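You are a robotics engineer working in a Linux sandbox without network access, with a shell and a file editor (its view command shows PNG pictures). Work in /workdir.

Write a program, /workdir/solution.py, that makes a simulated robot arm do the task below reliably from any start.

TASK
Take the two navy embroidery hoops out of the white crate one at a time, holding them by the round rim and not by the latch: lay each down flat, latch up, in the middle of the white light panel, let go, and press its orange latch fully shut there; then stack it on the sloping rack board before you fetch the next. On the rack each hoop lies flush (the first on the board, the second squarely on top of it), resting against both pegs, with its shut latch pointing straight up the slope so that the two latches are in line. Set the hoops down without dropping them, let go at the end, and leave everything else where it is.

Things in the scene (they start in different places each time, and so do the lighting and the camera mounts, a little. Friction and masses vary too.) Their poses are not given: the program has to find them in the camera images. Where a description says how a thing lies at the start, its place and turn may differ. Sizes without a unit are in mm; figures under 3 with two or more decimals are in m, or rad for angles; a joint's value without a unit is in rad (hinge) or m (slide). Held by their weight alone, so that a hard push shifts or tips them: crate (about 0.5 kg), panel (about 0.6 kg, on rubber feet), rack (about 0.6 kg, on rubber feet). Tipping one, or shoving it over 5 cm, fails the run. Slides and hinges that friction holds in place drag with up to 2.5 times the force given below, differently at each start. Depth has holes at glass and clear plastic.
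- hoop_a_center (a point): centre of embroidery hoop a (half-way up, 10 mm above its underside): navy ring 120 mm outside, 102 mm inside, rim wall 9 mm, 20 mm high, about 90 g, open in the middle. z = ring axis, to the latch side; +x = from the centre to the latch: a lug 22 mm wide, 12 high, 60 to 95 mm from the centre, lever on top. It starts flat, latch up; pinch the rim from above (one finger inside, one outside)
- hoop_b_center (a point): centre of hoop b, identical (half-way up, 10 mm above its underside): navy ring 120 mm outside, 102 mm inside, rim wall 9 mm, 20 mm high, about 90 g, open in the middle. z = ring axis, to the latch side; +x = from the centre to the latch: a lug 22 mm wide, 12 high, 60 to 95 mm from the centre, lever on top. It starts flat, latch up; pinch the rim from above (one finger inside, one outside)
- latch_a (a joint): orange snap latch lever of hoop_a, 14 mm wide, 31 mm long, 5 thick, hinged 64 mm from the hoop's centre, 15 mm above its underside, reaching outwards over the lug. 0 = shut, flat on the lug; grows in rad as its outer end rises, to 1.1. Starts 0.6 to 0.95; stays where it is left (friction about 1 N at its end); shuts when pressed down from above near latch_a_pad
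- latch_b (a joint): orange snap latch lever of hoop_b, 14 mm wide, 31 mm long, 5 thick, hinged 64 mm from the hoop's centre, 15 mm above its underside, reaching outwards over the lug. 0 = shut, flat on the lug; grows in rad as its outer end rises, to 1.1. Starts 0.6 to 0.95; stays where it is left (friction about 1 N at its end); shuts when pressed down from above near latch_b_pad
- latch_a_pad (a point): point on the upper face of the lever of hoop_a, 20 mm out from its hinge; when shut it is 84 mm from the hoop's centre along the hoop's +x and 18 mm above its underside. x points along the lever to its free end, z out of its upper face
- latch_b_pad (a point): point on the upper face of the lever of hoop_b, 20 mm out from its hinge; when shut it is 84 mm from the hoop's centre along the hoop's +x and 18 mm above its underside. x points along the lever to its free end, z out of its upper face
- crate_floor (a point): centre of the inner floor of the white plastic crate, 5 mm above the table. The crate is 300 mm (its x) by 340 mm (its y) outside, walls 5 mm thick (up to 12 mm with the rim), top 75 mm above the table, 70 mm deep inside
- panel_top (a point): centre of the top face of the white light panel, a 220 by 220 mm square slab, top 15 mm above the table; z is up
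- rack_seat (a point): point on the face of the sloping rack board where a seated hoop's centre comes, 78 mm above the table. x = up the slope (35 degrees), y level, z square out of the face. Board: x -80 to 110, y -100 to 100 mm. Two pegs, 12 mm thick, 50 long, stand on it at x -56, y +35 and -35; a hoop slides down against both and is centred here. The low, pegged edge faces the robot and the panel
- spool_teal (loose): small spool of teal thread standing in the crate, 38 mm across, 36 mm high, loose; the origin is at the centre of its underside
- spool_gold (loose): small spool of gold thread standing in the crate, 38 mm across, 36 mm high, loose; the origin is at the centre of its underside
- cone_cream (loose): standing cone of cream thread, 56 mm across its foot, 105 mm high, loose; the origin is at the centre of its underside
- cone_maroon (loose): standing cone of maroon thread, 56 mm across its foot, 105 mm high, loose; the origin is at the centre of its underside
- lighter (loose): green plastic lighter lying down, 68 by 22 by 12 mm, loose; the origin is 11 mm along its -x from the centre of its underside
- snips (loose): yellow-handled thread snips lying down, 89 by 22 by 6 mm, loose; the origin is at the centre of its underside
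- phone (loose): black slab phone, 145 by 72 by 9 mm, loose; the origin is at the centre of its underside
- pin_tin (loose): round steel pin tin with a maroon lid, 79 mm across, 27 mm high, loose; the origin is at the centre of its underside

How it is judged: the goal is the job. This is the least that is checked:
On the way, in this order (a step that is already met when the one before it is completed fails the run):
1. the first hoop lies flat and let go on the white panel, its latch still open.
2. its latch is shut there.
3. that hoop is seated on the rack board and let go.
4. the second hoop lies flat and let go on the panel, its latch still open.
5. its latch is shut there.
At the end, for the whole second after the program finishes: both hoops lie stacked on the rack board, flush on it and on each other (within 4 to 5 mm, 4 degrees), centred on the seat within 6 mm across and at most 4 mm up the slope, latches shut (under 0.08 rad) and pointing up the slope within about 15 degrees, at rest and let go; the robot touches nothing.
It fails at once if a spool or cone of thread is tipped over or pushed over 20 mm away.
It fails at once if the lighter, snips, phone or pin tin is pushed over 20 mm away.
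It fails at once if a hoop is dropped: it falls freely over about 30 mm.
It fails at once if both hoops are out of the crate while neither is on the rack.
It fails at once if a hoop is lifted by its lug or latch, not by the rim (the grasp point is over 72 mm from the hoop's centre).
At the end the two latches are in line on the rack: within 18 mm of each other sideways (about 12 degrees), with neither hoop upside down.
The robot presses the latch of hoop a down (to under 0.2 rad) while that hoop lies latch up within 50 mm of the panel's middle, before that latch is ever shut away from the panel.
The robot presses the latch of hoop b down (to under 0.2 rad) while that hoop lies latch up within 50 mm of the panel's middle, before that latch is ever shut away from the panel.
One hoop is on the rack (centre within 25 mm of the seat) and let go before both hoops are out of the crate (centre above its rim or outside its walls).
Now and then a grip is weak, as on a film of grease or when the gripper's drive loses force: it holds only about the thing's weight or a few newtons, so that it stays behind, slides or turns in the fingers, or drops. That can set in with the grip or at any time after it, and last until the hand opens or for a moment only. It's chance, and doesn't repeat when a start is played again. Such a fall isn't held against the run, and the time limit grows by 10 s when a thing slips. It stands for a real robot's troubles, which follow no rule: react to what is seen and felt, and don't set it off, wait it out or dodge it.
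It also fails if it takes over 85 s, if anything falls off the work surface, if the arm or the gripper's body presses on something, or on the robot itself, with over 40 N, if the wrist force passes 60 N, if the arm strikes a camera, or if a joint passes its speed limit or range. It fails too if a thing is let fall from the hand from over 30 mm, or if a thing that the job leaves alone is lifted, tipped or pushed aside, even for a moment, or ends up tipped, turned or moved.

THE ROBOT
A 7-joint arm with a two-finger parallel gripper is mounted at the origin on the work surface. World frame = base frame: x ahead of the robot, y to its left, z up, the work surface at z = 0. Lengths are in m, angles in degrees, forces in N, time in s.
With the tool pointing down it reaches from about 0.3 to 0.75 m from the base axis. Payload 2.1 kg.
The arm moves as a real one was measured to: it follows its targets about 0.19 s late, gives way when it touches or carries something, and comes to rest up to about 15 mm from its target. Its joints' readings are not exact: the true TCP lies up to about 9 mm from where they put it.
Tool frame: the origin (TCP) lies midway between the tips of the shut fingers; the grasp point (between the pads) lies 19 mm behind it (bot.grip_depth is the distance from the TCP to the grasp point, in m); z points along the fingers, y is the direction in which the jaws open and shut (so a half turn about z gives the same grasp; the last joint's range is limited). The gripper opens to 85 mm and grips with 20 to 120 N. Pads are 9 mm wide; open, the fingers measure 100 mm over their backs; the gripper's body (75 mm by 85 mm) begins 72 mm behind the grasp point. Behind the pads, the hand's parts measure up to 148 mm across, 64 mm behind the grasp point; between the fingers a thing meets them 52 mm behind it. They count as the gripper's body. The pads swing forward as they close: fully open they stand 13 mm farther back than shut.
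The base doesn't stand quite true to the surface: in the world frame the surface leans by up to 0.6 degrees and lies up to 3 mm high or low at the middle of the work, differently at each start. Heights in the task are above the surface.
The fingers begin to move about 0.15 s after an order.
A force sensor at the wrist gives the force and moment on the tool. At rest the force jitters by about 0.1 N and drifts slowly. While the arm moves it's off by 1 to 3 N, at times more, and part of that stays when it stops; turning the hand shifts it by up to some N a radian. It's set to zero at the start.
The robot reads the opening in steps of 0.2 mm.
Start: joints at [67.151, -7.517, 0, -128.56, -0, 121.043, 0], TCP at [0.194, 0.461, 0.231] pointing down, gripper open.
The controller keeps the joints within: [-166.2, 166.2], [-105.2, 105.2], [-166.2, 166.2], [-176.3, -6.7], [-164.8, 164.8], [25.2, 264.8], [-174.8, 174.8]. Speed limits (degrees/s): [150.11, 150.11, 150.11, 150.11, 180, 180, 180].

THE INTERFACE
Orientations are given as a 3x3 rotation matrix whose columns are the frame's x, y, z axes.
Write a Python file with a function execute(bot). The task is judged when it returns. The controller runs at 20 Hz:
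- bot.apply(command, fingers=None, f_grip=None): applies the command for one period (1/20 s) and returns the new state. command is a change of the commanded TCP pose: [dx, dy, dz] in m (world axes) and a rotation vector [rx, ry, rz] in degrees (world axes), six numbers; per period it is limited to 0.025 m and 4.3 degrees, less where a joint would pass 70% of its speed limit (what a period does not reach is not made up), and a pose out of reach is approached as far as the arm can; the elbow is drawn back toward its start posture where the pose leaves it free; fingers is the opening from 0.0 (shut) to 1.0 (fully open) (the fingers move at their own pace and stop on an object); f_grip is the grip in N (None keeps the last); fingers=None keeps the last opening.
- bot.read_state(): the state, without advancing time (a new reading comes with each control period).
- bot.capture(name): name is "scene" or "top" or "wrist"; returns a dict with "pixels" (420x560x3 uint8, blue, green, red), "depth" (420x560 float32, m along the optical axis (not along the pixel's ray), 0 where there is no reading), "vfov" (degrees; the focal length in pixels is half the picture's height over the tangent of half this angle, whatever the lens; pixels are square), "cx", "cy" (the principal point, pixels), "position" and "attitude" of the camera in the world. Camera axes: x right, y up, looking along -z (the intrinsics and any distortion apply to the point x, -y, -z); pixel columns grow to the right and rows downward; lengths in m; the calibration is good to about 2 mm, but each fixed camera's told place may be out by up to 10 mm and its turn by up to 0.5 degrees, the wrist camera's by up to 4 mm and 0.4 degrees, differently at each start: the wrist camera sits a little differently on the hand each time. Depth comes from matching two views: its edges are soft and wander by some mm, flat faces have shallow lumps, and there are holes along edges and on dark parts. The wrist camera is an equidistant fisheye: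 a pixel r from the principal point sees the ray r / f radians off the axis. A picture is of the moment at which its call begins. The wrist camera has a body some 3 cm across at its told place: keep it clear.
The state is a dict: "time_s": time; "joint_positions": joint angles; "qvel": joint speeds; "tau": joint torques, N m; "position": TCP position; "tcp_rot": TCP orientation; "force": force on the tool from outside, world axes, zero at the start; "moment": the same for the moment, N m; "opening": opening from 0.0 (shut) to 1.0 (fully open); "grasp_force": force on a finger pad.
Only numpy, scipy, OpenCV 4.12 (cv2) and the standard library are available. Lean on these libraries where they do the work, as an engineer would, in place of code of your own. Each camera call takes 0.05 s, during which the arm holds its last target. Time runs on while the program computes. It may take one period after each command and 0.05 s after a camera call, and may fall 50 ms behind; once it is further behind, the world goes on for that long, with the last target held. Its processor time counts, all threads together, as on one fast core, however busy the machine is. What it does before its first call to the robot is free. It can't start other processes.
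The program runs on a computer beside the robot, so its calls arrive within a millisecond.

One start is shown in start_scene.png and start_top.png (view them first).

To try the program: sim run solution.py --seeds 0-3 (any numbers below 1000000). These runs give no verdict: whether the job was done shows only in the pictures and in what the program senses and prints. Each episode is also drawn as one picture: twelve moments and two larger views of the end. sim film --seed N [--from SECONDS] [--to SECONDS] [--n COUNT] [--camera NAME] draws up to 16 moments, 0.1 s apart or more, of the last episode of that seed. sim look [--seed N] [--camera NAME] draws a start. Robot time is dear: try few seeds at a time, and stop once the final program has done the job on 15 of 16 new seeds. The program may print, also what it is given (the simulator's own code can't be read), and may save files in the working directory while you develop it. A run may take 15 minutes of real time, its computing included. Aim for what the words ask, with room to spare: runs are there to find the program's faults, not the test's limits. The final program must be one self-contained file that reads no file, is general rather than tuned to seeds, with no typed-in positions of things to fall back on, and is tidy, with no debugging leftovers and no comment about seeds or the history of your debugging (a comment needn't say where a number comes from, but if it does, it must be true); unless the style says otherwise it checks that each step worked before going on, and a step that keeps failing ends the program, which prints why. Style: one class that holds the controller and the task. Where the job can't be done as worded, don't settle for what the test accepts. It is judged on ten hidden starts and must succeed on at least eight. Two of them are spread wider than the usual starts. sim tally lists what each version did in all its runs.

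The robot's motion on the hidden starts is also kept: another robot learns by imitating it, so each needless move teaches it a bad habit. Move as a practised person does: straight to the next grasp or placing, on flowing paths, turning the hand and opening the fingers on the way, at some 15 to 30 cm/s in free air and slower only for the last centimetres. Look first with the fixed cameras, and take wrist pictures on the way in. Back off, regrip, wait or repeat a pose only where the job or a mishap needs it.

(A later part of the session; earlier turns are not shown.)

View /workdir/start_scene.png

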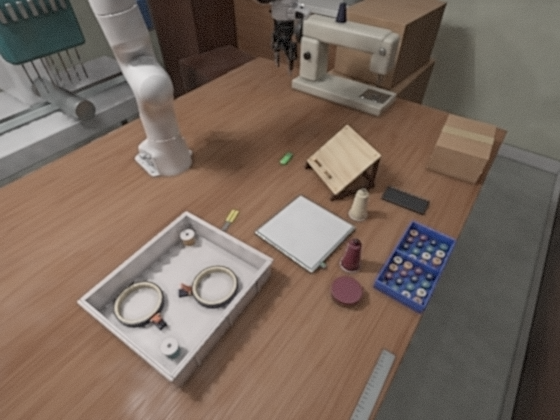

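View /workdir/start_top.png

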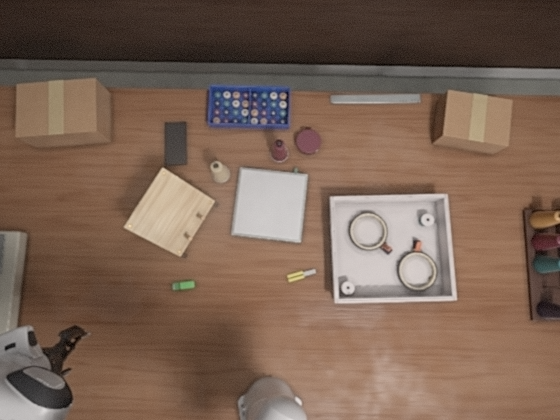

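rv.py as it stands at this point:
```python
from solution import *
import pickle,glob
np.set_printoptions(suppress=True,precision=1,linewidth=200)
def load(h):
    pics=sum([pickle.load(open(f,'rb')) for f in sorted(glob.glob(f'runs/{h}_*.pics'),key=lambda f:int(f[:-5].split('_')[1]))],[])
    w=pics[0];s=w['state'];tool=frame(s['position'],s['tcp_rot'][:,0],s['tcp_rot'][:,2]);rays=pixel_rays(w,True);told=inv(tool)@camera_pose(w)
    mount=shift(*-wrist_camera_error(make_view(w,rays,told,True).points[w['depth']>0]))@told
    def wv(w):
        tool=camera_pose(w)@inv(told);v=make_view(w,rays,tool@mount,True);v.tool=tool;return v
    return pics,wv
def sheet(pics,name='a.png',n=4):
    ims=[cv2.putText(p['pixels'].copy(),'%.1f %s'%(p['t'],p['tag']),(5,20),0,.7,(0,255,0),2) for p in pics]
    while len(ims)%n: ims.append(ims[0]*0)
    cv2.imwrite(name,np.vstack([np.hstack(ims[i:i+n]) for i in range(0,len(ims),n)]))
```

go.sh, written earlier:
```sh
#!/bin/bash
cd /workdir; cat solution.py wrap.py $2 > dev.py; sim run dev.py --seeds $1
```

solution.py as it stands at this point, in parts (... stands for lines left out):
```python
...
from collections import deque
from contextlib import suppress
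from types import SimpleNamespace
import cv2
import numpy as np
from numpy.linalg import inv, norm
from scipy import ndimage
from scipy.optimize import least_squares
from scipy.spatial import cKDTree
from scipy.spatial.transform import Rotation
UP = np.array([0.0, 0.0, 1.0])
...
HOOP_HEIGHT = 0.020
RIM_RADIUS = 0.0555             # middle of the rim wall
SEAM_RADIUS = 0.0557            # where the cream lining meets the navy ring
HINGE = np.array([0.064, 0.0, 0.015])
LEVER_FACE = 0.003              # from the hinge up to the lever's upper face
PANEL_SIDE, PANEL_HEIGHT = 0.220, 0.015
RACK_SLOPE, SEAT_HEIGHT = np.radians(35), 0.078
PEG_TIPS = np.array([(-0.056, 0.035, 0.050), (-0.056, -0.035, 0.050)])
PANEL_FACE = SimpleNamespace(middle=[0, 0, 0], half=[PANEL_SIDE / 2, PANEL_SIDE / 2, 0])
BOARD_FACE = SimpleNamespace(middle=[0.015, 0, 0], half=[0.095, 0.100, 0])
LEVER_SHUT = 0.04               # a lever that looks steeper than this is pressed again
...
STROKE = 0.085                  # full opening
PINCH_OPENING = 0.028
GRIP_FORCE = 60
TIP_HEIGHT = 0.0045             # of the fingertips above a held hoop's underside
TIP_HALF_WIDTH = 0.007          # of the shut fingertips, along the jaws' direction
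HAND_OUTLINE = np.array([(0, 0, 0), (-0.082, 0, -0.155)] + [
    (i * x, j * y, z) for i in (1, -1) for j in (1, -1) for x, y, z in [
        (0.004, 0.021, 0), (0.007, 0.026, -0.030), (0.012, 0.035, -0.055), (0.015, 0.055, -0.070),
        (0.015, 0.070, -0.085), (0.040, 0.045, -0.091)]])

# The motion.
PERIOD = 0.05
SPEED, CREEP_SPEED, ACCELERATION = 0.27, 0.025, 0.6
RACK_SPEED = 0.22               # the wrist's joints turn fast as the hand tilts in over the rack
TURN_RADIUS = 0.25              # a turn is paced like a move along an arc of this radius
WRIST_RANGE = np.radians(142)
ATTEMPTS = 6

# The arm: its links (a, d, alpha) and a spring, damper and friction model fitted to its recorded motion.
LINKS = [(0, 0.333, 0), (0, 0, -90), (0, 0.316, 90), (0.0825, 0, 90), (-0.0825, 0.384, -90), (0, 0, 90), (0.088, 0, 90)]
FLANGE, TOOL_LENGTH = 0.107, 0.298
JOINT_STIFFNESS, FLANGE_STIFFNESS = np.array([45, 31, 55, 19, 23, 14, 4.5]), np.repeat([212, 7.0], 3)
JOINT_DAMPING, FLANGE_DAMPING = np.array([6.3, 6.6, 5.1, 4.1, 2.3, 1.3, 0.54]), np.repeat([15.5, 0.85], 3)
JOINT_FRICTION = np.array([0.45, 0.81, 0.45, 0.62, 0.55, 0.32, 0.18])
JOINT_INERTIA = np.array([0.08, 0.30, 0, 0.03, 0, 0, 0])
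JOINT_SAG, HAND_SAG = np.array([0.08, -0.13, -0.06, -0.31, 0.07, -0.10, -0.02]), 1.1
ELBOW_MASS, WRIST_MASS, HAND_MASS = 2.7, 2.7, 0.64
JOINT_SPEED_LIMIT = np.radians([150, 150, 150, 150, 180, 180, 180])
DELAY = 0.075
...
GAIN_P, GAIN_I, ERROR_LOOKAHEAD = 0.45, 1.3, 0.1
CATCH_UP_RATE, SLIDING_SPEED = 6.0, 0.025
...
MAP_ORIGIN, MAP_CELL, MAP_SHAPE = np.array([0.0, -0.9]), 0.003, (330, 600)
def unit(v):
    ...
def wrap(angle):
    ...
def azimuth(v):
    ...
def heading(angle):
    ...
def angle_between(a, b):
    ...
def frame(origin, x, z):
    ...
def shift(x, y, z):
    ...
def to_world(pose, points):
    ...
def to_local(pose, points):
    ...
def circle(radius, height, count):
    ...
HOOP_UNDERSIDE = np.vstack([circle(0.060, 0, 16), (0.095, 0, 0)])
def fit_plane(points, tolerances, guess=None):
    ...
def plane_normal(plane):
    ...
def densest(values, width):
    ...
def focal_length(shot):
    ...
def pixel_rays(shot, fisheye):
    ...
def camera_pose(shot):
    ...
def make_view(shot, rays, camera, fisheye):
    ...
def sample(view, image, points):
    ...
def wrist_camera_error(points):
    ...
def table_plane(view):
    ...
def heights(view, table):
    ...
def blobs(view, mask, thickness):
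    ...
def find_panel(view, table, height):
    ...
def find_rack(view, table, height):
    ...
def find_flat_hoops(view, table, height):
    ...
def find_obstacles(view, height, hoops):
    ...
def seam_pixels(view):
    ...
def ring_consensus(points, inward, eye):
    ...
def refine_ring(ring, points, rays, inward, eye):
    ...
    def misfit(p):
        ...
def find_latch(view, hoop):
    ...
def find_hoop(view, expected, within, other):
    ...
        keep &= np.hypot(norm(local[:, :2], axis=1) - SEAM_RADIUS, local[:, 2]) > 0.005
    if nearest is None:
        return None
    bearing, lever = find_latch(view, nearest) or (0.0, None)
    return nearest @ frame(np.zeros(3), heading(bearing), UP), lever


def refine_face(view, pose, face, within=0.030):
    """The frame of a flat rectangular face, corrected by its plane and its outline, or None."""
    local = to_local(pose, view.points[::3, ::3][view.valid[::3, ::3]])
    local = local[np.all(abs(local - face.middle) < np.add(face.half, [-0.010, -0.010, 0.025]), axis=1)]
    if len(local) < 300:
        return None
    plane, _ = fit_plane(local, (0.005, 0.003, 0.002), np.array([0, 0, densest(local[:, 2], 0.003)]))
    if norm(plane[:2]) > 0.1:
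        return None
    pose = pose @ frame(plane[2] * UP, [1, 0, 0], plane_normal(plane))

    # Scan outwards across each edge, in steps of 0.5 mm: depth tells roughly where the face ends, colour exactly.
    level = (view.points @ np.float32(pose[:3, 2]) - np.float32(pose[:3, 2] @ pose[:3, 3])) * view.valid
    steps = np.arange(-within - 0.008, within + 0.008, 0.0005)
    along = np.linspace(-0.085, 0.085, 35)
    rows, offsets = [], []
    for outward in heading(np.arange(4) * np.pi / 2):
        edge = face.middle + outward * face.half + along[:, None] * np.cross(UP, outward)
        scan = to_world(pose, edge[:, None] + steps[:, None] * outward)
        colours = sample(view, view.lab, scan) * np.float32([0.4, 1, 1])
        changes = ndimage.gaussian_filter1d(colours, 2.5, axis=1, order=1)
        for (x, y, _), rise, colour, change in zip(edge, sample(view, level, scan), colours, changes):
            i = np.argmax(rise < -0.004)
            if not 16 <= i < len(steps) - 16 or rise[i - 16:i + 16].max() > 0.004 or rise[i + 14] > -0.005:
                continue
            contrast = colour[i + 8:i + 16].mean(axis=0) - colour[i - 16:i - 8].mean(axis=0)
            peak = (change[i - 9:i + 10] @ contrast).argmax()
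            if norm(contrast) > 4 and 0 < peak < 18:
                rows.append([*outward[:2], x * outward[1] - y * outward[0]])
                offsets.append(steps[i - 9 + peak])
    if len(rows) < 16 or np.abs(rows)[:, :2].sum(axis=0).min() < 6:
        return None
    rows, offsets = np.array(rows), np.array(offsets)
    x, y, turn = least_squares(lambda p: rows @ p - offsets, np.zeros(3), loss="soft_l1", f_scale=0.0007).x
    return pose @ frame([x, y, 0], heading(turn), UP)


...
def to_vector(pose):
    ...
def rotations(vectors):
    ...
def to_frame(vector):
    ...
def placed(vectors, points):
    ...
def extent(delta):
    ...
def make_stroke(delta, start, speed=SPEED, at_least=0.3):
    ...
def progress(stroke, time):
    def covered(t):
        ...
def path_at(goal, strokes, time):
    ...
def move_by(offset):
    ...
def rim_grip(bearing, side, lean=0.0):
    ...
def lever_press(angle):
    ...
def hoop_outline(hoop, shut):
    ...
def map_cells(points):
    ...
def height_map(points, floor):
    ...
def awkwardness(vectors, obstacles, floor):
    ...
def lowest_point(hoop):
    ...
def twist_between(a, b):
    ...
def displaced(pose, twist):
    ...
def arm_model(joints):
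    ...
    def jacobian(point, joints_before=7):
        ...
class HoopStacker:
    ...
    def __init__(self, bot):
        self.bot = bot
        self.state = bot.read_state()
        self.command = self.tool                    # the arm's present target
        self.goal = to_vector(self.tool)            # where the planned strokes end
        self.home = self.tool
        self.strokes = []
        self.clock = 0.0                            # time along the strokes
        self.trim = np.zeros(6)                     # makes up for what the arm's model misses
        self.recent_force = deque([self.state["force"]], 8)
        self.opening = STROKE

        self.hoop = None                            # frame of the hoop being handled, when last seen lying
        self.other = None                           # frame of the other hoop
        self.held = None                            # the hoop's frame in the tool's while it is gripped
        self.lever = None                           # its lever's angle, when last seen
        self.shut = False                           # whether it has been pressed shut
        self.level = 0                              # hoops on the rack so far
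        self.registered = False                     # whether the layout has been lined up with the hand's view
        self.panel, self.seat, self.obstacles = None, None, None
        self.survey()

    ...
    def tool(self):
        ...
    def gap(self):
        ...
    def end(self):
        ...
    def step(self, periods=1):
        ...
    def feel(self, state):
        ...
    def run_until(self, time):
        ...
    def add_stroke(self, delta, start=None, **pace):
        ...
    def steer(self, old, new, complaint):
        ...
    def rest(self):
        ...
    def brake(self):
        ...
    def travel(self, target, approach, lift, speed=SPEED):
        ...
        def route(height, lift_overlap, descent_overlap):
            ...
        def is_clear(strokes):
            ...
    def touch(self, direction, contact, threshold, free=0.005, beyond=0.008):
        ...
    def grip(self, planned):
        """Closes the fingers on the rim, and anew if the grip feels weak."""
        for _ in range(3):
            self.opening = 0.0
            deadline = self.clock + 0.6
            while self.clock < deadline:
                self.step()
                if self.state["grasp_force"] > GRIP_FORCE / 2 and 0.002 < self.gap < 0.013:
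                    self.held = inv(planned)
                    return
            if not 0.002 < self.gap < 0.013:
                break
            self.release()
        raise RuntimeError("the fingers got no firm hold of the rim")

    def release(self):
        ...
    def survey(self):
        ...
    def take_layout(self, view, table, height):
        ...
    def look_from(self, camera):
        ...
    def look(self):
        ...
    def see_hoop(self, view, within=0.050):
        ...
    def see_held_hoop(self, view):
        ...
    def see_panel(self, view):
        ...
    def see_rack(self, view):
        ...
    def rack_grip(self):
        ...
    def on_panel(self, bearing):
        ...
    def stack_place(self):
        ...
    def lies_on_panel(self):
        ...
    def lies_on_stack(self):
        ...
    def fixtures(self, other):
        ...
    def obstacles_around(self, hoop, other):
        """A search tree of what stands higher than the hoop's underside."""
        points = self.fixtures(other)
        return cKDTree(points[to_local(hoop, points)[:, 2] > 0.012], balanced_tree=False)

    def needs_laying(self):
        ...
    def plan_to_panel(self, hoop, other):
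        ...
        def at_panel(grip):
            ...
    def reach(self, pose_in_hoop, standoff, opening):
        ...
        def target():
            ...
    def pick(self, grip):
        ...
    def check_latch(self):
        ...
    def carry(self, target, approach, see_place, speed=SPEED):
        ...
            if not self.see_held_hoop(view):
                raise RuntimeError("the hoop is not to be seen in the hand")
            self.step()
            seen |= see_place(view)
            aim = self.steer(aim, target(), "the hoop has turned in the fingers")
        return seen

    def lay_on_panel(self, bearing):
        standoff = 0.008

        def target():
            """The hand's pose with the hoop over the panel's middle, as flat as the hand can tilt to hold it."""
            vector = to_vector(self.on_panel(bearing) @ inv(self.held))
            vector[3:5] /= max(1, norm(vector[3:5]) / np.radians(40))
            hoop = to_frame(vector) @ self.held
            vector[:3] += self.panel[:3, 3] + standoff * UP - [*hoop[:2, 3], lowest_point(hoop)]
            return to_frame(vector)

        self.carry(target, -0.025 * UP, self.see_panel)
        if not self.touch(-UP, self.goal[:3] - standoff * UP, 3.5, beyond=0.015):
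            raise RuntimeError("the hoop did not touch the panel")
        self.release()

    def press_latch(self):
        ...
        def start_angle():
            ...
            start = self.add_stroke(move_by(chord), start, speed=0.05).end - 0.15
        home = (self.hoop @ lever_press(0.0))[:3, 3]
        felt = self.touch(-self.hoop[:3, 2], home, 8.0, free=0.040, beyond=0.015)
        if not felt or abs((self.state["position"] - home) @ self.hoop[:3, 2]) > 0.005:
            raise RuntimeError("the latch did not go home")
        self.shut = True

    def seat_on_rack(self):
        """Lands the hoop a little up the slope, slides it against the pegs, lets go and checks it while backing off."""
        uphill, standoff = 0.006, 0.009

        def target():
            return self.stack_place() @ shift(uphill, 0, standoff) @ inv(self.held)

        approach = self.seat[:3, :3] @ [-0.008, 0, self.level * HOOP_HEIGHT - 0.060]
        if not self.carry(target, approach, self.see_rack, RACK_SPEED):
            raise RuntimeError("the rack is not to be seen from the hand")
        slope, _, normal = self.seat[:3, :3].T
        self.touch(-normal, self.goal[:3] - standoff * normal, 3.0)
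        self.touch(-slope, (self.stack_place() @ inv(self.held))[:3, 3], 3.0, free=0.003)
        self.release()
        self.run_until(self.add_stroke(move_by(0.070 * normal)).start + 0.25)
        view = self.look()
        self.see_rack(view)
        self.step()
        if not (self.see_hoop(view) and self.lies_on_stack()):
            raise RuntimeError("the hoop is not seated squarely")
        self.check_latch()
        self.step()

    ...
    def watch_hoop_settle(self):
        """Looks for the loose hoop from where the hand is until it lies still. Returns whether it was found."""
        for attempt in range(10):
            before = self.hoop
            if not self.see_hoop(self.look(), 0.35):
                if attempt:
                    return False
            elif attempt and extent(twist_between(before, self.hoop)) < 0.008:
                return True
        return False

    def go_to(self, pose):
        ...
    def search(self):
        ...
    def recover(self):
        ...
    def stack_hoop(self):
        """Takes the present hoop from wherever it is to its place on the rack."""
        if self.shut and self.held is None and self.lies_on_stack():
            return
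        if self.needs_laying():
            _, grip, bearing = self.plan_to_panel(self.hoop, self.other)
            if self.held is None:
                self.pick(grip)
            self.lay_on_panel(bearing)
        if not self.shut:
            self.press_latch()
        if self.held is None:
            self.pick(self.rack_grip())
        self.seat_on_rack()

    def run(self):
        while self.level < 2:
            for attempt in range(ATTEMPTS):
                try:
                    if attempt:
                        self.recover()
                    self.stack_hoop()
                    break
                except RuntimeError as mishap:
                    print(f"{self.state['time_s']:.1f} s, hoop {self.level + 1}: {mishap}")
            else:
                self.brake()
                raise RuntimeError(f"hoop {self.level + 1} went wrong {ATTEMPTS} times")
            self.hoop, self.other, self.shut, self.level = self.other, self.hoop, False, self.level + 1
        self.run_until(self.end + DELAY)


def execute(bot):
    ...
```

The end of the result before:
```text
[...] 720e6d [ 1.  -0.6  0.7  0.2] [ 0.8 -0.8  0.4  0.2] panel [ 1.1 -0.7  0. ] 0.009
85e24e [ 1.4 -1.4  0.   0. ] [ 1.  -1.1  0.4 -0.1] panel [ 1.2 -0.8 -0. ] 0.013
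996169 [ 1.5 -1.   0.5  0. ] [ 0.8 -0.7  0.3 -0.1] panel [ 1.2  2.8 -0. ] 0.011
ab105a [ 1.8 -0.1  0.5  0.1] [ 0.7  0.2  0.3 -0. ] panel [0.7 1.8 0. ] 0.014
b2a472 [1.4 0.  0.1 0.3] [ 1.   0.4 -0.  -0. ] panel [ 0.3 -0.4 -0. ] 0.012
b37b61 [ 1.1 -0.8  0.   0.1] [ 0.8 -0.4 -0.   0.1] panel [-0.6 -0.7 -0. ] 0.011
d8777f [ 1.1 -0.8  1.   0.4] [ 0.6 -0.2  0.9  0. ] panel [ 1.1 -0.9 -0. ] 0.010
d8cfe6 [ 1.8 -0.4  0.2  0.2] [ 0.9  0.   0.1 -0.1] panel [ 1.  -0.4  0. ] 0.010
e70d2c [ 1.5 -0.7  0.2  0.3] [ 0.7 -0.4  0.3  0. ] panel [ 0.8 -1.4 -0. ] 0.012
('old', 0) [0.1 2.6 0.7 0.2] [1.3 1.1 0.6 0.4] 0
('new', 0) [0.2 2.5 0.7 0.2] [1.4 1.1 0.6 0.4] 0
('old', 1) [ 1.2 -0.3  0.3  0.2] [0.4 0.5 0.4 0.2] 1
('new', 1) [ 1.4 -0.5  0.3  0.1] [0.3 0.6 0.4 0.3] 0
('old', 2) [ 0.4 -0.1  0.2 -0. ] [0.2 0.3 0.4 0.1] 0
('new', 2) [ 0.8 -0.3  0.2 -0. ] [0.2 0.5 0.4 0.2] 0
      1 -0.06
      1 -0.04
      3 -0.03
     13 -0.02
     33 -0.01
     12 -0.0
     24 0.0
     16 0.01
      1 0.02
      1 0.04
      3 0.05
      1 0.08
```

```bash
cd /workdir; python3 - <<'E'
s=open('solution.py').read()
def rep(a,b,n=1):
    global s
    assert s.count(a)==1,a
    s=s.replace(a,b)
rep('''def refine_face(''','''def find_clutter(view, hoop):
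    """World points on low things in and around a fallen hoop that a fingertip could land on."""
    x, y, z = np.moveaxis(to_local(hoop, view.points[::2, ::2]), -1, 0)
    radius = np.hypot(x, y)
    low = (z > 0.004) & (z < 0.030) & (radius < 0.110)
    own = (abs(radius - RIM_RADIUS) < 0.009) | (np.hypot(x - 0.080, y) < 0.026)
    return view.points[::2, ::2][ndimage.binary_erosion(view.valid[::2, ::2] & low & ~own)]


def refine_face(''')
rep('''        return cKDTree(points[to_local(hoop, points)[:, 2] > 0.012], balanced_tree=False)''','''        return cKDTree(np.vstack([points[to_local(hoop, points)[:, 2] > 0.012], self.clutter]), balanced_tree=False)''')
rep('''        self.level = 0 ''','''        self.clutter = np.empty((0, 3))             # low things around it, if it has fallen
        self.level = 0 ''')
rep('''                    self.held = inv(planned)
''','''                    self.held, self.clutter = inv(planned), np.empty((0, 3))
''')
rep('''            before = self.hoop
            if not self.see_hoop(self.look(), 0.35):
                if attempt:
                    return False
            elif attempt and extent(twist_between(before, self.hoop)) < 0.008:
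                return True
''','''            before, view = self.hoop, self.look()
            if not self.see_hoop(view, 0.35):
                if attempt:
                    return False
            elif attempt and extent(twist_between(before, self.hoop)) < 0.008:
                self.clutter = find_clutter(view, self.hoop)
                return True
''')
rep('''            self.hoop, self.other, self.shut, self.level = self.other, self.hoop, False, self.level + 1''','''            self.hoop, self.other, self.level = self.other, self.hoop, self.level + 1
            self.shut, self.lever, self.clutter = False, None, np.empty((0, 3))''')
rep("ATTEMPTS = 6","ATTEMPTS = 7")
open('solution.py','w').write(s)
E
cat > fault.py <<'E'

def _fault(s,f):
    # development only: loosens the grip once per hoop, at a random moment of a carry
    o=s.o
    if not hasattr(s,'plans'):
        r=np.random.default_rng(int(abs(s.pics[1]['position'][0])*1e7));s.plans=[]
        for lv in(0,1):
            k=int(r.random()<.4);s.plans.append(dict(at=(lv,['lay_on_panel','seat_on_rack'][k]),dt=r.uniform(1.0,1.6),n=int(r.choice([1,5,5])),t0=None))
    for p in s.plans:
        if p['t0'] is None and (o.level,s.tag)==p['at']: p['t0']=s.st['time_s']+p['dt']-.15
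        if p['t0'] is not None and p['t0']<=s.st['time_s'] and p['n'] and f==0:
            if 'said' not in p: print('INJECT',p['at'],p['n'],'t %.1f'%s.st['time_s'],s.st['position']*1e3);p['said']=1
            p['n']-=1;return .0105/.085
    return f
E
./go.sh 30-35 fault.py | grep -v -E 'drawn|printed'
```

```text
seed 30: ran (54.58 s, 0.42 s of it while the program computed)
  peaks (forces smoothed over 0.04 s; joint_speed as a share of its limit): {'wrist_N': 42.17, 'joint_speed': 0.66}
    INJECT (0, 'seat_on_rack') 1 t 11.5 [463.3 172.9  86.8]
    11.7 s, hoop 1: the grip went weak
    15.4 SEATED [-1.1  0.1  0.2] az 0.2 tilt 0.2 lever 0.0
    INJECT (1, 'seat_on_rack') 5 t 27.0 [467.2 172.   85.9]
    27.2 s, hoop 2: the grip went weak
    30.1 s, hoop 2: the hand ran into something
    32.2 s, hoop 2: the hand ran into something
    45.1 s, hoop 2: the hoop is not seated squarely
    46.9 s, hoop 2: the hand ran into something
    52.8 SEATED [-1.1 -0.2  0.2] az 2.2 tilt 0.3 lever 0.0
    Both hoops are stacked on the rack.
    id 4ca138
seed 31: ran (56.28 s, 0.42 s of it while the program computed)
  peaks (forces smoothed over 0.04 s; joint_speed as a share of its limit): {'wrist_N': 12.7, 'joint_speed': 0.68}
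    INJECT (0, 'lay_on_panel') 1 t 5.2 [ 490.6 -124.3  104.2]
    5.4 s, hoop 1: the grip went weak
    15.5 SEATED [-0.6  0.5 -0.4] az -0.4 tilt 0.5 lever 0.01
    19.5 s, hoop 2: the grip went weak
    INJECT (1, 'seat_on_rack') 5 t 29.9 [412.  281.5  94.9]
    30.1 s, hoop 2: the grip went weak
    34.4 s, hoop 2: the latch is still open
    39.9 s, hoop 2: the hoop has turned in the fingers
    48.5 s, hoop 2: the fingers could not get down around the rim
    51.4 s, hoop 2: the fingers could not get down around the rim
    54.4 s, hoop 2: the fingers could not get down around the rim
    Stopped: hoop 2 went wrong 7 times.
    id b13c18
seed 32: ran (32.67 s, 0.12 s of it while the program computed)
  peaks (forces smoothed over 0.04 s; joint_speed as a share of its limit): {'wrist_N': 10.96, 'joint_speed': 0.51}
    11.2 s, hoop 1: the grip went weak
    INJECT (0, 'seat_on_rack') 1 t 11.9 [418.3 167.6  75.8]
    12.1 s, hoop 1: the grip went weak
    13.1 s, hoop 1: the grip went weak
    16.7 SEATED [-0.9  0.1  0.3] az 0.6 tilt 0.4 lever 0.0
    INJECT (1, 'lay_on_panel') 1 t 21.0 [ 617.8 -131.4  104.9]
    21.2 s, hoop 2: the grip went weak
    30.9 SEATED [-1.   0.2  0.3] az -0.6 tilt 0.4 lever 0.0
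    Both hoops are stacked on the rack.
    id be89ea
seed 33: ran (32.22 s, 0.12 s of it while the program computed)
  peaks (forces smoothed over 0.04 s; joint_speed as a share of its limit): {'wrist_N': 11.77, 'joint_speed': 0.52}
    4.3 s, hoop 1: the grip went weak
    INJECT (0, 'lay_on_panel') 1 t 5.4 [ 425.1 -149.4  108.4]
    5.6 s, hoop 1: the grip went weak
    14.8 SEATED [-0.7  0.1 -0.2] az 0.2 tilt 0.1 lever 0.01
    INJECT (1, 'seat_on_rack') 5 t 27.0 [509.3 264.3 112.1]
    27.2 s, hoop 2: the grip went weak
    30.5 SEATED [-0.6  0.2 -0.3] az -0.0 tilt 0.2 lever 0.01
    Both hoops are stacked on the rack.
    id 8c8216
seed 34: ran (39.29 s, 0.19 s of it while the program computed)
  peaks (forces smoothed over 0.04 s; joint_speed as a share of its limit): {'wrist_N': 10.41, 'joint_speed': 0.54}
    INJECT (0, 'lay_on_panel') 5 t 5.6 [ 548.  -347.9  105.7]
    5.8 s, hoop 1: the grip went weak
    19.6 SEATED [-0.3  0.7 -0.5] az 0.5 tilt 0.4 lever 0.01
    INJECT (1, 'lay_on_panel') 5 t 24.4 [ 467.5 -204.8  103.6]
    24.6 s, hoop 2: the grip went weak
    37.5 SEATED [-0.6  0.5 -0.6] az 1.1 tilt 0.5 lever 0.01
    Both hoops are stacked on the rack.
    id 4ed48e
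seed 35: ran (31.66 s, 0.11 s of it while the program computed)
  peaks (forces smoothed over 0.04 s; joint_speed as a share of its limit): {'wrist_N': 10.57, 'joint_speed': 0.35}
    INJECT (0, 'seat_on_rack') 1 t 11.3 [511.6  31.7  82.3]
    11.5 s, hoop 1: the grip went weak
    14.9 SEATED [-0.2 -0.1 -0.3] az 0.6 tilt 0.4 lever 0.01
    INJECT (1, 'lay_on_panel') 1 t 19.4 [ 448.6 -370.3  104.5]
    19.6 s, hoop 2: the grip went weak
    29.9 SEATED [-0.4 -0.2 -0.4] az 0.6 tilt 0.3 lever 0.01
    Both hoops are stacked on the rack.
    id 4c0299
6 run
```

```bash
cd /workdir; awk '$1>26' runs/4ca138.txt; echo; awk '$1>29.5' runs/b13c18.txt | head -62; python3 -c "
from rv import *
pics,wv=load('4ca138');S=[p for p in pics if 27.3<p['t']<33.5][1::2][:5]+[p for p in pics if 43.5<p['t']<48][::2][:3]
pics,wv=load('b13c18');S+=[p for p in pics if 30<p['t']<35][1::3][:3]+[p for p in pics if 39<p['t']<49][::3][:5]
sheet(S)
for h,a,b in(('be89ea',10.9,14.2),('8c8216',4.1,5.2),('b13c18',19.3,20.0)):
  L,_=pickle.load(open(f'runs/{h}.pkl','rb'));print(h,*['%.2f:z%.0f g%.1f f%.0f'%(l['time_s'],l['position'][2]*1e3,l['opening']*85,l['grasp_force']) for l in L if a<l['time_s']<b])
"; awk '$1>10 && $1<15' runs/be89ea.txt
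```

View /workdir/a.png

```text
27.21 > recover
28.06  hoop True [507.5 444.3  58.3] az 51.5 tilt 32.8 1.17
28.16  hoop True [506.8 443.7  58.4] az 50.9 tilt 33.0 1.11
28.16  plan cost 49.6 grip -90 bearing 60
28.16 > pick
29.43  hoop False [506.8 443.7  58.4] az 50.9 tilt 33.0 1.11
29.93  hoop True [509.4 442.6  58.7] az 50.9 tilt 32.5 None
30.07 > recover
30.93  hoop True [519.9 446.8  60.4] az 50.9 tilt 32.7 None
31.07  hoop True [520.1 446.5  60.3] az 51.0 tilt 32.3 None
31.07  plan cost 60.6 grip -120 bearing 60
31.07 > pick
31.55  hoop True [520.6 447.1  60.9] az 50.9 tilt 32.7 None
32.05  hoop False [520.6 447.1  60.9] az 50.9 tilt 32.7 None
32.20 > recover
33.05  hoop True [530.9 430.1  78.2] az 50.8 tilt 34.4 None
33.15  hoop True [530.8 430.3  78.1] az 50.8 tilt 34.1 None
33.15  plan cost 38.3 grip -105 bearing 60
33.15 > pick
33.58  hoop True [531.1 430.   77.9] az 50.8 tilt 34.0 None
33.92  hoop True [531.  429.3  77. ] az 50.8 tilt 34.2 None
34.73  grip err [ 0.6 -1.2 -0.7] az -0.0 tilt 0.1 gap 4.8
34.73 > lay_on_panel
36.38  held True [ -2.6 -55.1   6. ] az -15.0 tilt 0.7
36.42  panel True [494.9 -13.   17. ] az 7.3 tilt 1.5
36.83  held True [ -2.6 -55.1   6. ] az -15.0 tilt 0.6
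36.88  panel True [497.7 -17.6  15.8] az 7.1 tilt 1.3
37.62  touch True short by -2.2 [ 0.1  0.1 -0.8] az 52.8 tilt 0.1
37.83 > pick
39.08  hoop True [498.2 -16.1  15.3] az 70.4 tilt 1.0 -0.0
39.38  hoop True [498.2 -15.8  15.4] az 70.9 tilt 0.8 0.01
40.23  grip err [-0.3  0.5 -0.3] az -0.0 tilt 0.1 gap 4.4
40.23 > seat_on_rack
41.92  held True [  0.2 -54.8   5.3] az -90.9 tilt 1.2
41.98  rack True [517.5 432.6  76.1] az 68.4 tilt 34.7
42.48  held True [  0.2 -54.8   5.3] az -91.2 tilt 1.2
42.52  rack True [520.6 432.5  77. ] az 68.4 tilt 34.7
43.88  touch False short by -8.2 [ 5.   0.5 -8.4] az 0.0 tilt 0.1
44.48  touch True short by -2.9 [-2.8  0.3 -8.3] az 0.0 tilt 0.1
45.02  rack True [520.7 431.4  76.3] az 68.5 tilt 34.6
45.08  hoop False [516.6 424.4  85. ] az 68.4 tilt 34.8 0.01
45.08 > recover
45.52  hoop True [489.9 242.5  -0.1] az 60.3 tilt 1.2 -0.03
45.62  hoop True [489.7 242.6  -0.2] az 60.0 tilt 1.1 -0.01
45.62 > pick
46.12  hoop True [487.1 242.9  -2. ] az 59.7 tilt 1.9 0.03
46.38  hoop True [486.9 243.3  -0.1] az 60.3 tilt 1.2 -0.04
46.88 > recover
47.73  hoop True [481.7 237.   -0.9] az 59.9 tilt 0.8 -0.0
47.83  hoop True [481.6 236.9  -1. ] az 60.0 tilt 0.6 -0.01
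47.83 > pick
48.17  hoop True [481.3 237.1  -1.1] az 59.7 tilt 0.5 0.01
48.27  hoop True [481.1 236.8  -1.3] az 59.9 tilt 0.5 0.0
49.23  grip err [1.4 1.7 1.1] az 0.2 tilt 0.5 gap 4.6
49.23 > seat_on_rack
50.17  held True [ -1.2 -54.9   3.4] az -90.9 tilt 0.5
50.23  rack True [516.8 435.3  78.3] az 68.7 tilt 34.9
50.83  held True [ -1.2 -54.9   3.3] az -91.2 tilt 0.5
50.88  rack True [521.2 432.   77.2] az 68.6 tilt 34.7
51.58  touch True short by -0.3 [ 5.3 -1.9 -0.5] az -0.1 tilt 0.2
52.17  touch True short by -1.7 [-1.7 -2.4 -0.3] az 0.1 tilt 0.1
52.73  rack True [520.8 431.4  76.3] az 68.6 tilt 34.6
52.77  hoop True [515.9 420.1  92.3] az 71.3 tilt 34.7 0.0

29.81  held True [  1.8 -55.1   3.5] az -89.7 tilt 14.1
29.86  rack True [466.5 446.2  82.3] az 47.2 tilt 36.2
30.11 > recover
30.96  hoop True [424.2 362.   39.1] az -131.0 tilt 38.9 0.1
31.06  hoop True [424.5 362.2  39.3] az -129.9 tilt 38.8 0.11
31.06 > pick
33.91  hoop True [422.8 361.3  41. ] az -121.2 tilt 37.8 0.1
34.36  hoop True [422.6 363.5  43.3] az -123.1 tilt 38.1 0.1
34.36 > recover
35.21  hoop True [421.7 365.   44.3] az -122.9 tilt 38.1 0.11
35.31  hoop True [421.8 365.   44.4] az -122.9 tilt 38.1 0.09
35.31  plan cost 5.5 grip -75 bearing 120
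35.31 > pick
36.48  hoop True [422.2 364.9  43.1] az -124.2 tilt 38.0 0.09
36.88  hoop True [422.4 364.9  42.5] az -125.0 tilt 37.8 0.09
37.73  grip err [ 0.5 -1.2  0.6] az -0.1 tilt 0.2 gap 5.4
37.73 > lay_on_panel
39.83  held True [-4.8 55.5  5. ] az 145.9 tilt 0.7
39.88  panel True [462.2  41.5  18.4] az 0.5 tilt 1.4
39.88 > recover
40.33  held True [-4.7 55.6  5.1] az 145.8 tilt 0.6
40.33  plan cost 5.7 grip -129 bearing 105
40.33 > lay_on_panel
41.38  held True [-4.6 55.6  5.2] az 145.9 tilt 0.7
41.42  panel True [461.7  38.6  17.5] az 2.0 tilt 1.6
41.73  held True [-4.6 55.7  5.2] az 145.8 tilt 0.5
41.77  panel True [461.6  37.1  17.4] az 2.1 tilt 1.6
42.62  touch True short by -2.5 [-1.3  3.6 -0.1] az 106.2 tilt 1.1
42.83 > press_latch
44.92  hoop True [462.   43.8  17.3] az 111.0 tilt 1.3 -0.01
45.33  hoop True [461.9  44.2  17.2] az 111.3 tilt 1.1 -0.0
46.08  touch True short by -0.7 
46.08  press at [85.2 -2.1 17.3]
46.08 > pick
46.62  hoop True [461.7  43.7  17.1] az 111.0 tilt 1.0 -0.01
46.98  hoop True [460.   42.3  17.1] az 110.6 tilt 0.9 0.0
48.52 > recover
49.38  hoop True [459.3  41.8  17. ] az 110.4 tilt 0.9 0.01
49.48  hoop True [459.4  41.8  17.1] az 110.4 tilt 1.0 0.01
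49.48 > pick
49.83  hoop True [459.4  42.   17.1] az 110.6 tilt 0.9 0.0
49.92  hoop True [459.2  42.   17. ] az 110.4 tilt 0.8 0.0
51.42 > recover
52.27  hoop True [459.3  41.8  16.9] az 110.5 tilt 0.9 0.0
52.38  hoop True [459.3  41.9  17. ] az 110.5 tilt 0.9 0.01
52.38 > pick
52.77  hoop True [459.3  42.   17.1] az 110.5 tilt 0.8 0.01
52.88  hoop True [459.2  42.   17.1] az 110.3 tilt 0.9 0.01
be89ea 10.93:z21 g4.6 f62 10.97:z21 g4.6 f62 11.03:z21 g4.6 f62 11.07:z22 g4.6 f62 11.12:z25 g5.2 f54 11.18:z30 g7.3 f12 11.22:z36 g4.2 f66 11.28:z43 g4.2 f66 11.32:z49 g4.2 f66 11.38:z54 g4.2 f66 11.43:z57 g4.2 f66 11.47:z59 g4.2 f66 11.53:z59 g4.2 f66 11.57:z59 g4.2 f66 11.68:z59 g4.2 f66 11.72:z59 g4.2 f66 11.78:z60 g4.2 f66 11.82:z63 g4.2 f66 11.88:z69 g4.2 f66 11.93:z76 g4.2 f66 11.97:z83 g4.2 f66 12.03:z89 g4.2 f66 12.07:z93 g4.2 f66 12.12:z96 g9.6 f0 12.18:z99 g5.2 f44 12.22:z101 g4.0 f61 12.28:z103 g4.0 f61 12.32:z103 g4.0 f61 12.38:z103 g4.0 f61 12.43:z103 g4.0 f61 12.47:z103 g4.0 f61 12.53:z103 g4.0 f61 12.62:z103 g4.0 f61 12.68:z103 g4.0 f61 12.72:z104 g4.0 f61 12.78:z106 g4.0 f61 12.82:z111 g4.0 f61 12.88:z116 g4.0 f61 12.93:z122 g4.0 f61 12.97:z126 g4.0 f61 13.07:z132 g7.3 f10 13.12:z133 g3.4 f64 13.18:z133 g3.4 f64 13.22:z132 g3.4 f64 13.28:z132 g3.4 f64 13.32:z131 g3.4 f64 13.38:z131 g3.4 f64 13.43:z130 g3.4 f64 13.47:z130 g3.4 f64 13.57:z130 g3.4 f64 13.68:z131 g3.4 f64 13.72:z133 g3.4 f64 13.78:z136 g3.4 f64 13.82:z139 g3.4 f64 13.88:z141 g3.4 f64 13.93:z141 g3.4 f64 13.97:z140 g3.4 f64 14.03:z138 g3.4 f64 14.07:z135 g3.4 f64 14.12:z130 g3.4 f64 14.18:z124 g3.4 f64
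8c8216 4.12:z13 g4.4 f62 4.17:z15 g4.4 f62 4.22:z19 g4.4 f62 4.27:z25 g4.4 f62 4.32:z33 g7.3 f16 4.37:z43 g7.6 f6 4.42:z54 g4.0 f66 4.47:z64 g4.0 f66 4.52:z71 g4.0 f66 4.57:z75 g4.0 f66 4.62:z77 g4.0 f66 4.67:z78 g4.0 f66 4.72:z78 g4.0 f66 4.82:z78 g4.0 f66 4.87:z78 g4.0 f66 4.92:z79 g4.0 f66 4.97:z82 g4.0 f66 5.02:z86 g4.0 f66 5.07:z92 g4.0 f66 5.12:z98 g4.0 f66 5.17:z103 g4.0 f66
b13c18 19.31:z12 g5.4 f59 19.36:z12 g5.4 f59 19.41:z13 g5.4 f61 19.46:z14 g6.9 f35 19.51:z18 g8.6 f7 19.56:z24 g8.8 f2 19.61:z32 g3.6 f0 19.66:z41 g0.2 f0 19.71:z47 g0.0 f0 19.76:z50 g0.0 f0 19.81:z51 g0.0 f0 19.86:z51 g0.0 f0 19.91:z52 g0.0 f0 19.96:z52 g0.0 f0
10.07  hoop True [458.3 156.1  18.1] az 13.9 tilt 1.4 -0.03
10.93  grip err [ 1.4  0.3 -0.1] az -0.0 tilt 0.1 gap 4.6
10.93 > seat_on_rack
11.18 > recover
11.62  held True [  2.9 -54.8   7. ] az -89.5 tilt 13.9
11.62 > seat_on_rack
12.12 > recover
12.57  held True [  4.3 -54.4  11.4] az -89.1 tilt 14.2
12.57 > seat_on_rack
13.03  held True [  4.3 -54.5  11.2] az -89.4 tilt 14.0
13.07 > recover
13.53  held True [  5.6 -54.3  13.9] az -89.3 tilt 14.5
13.53 > seat_on_rack
13.62  held True [  5.5 -54.3  13.8] az -89.0 tilt 14.6
13.68  rack True [562.5 452.7  82.2] az 45.3 tilt 35.5
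14.22  held True [  5.5 -54.4  13.9] az -89.1 tilt 14.4
14.28  rack True [563.7 452.4  82.3] az 45.8 tilt 35.5
```

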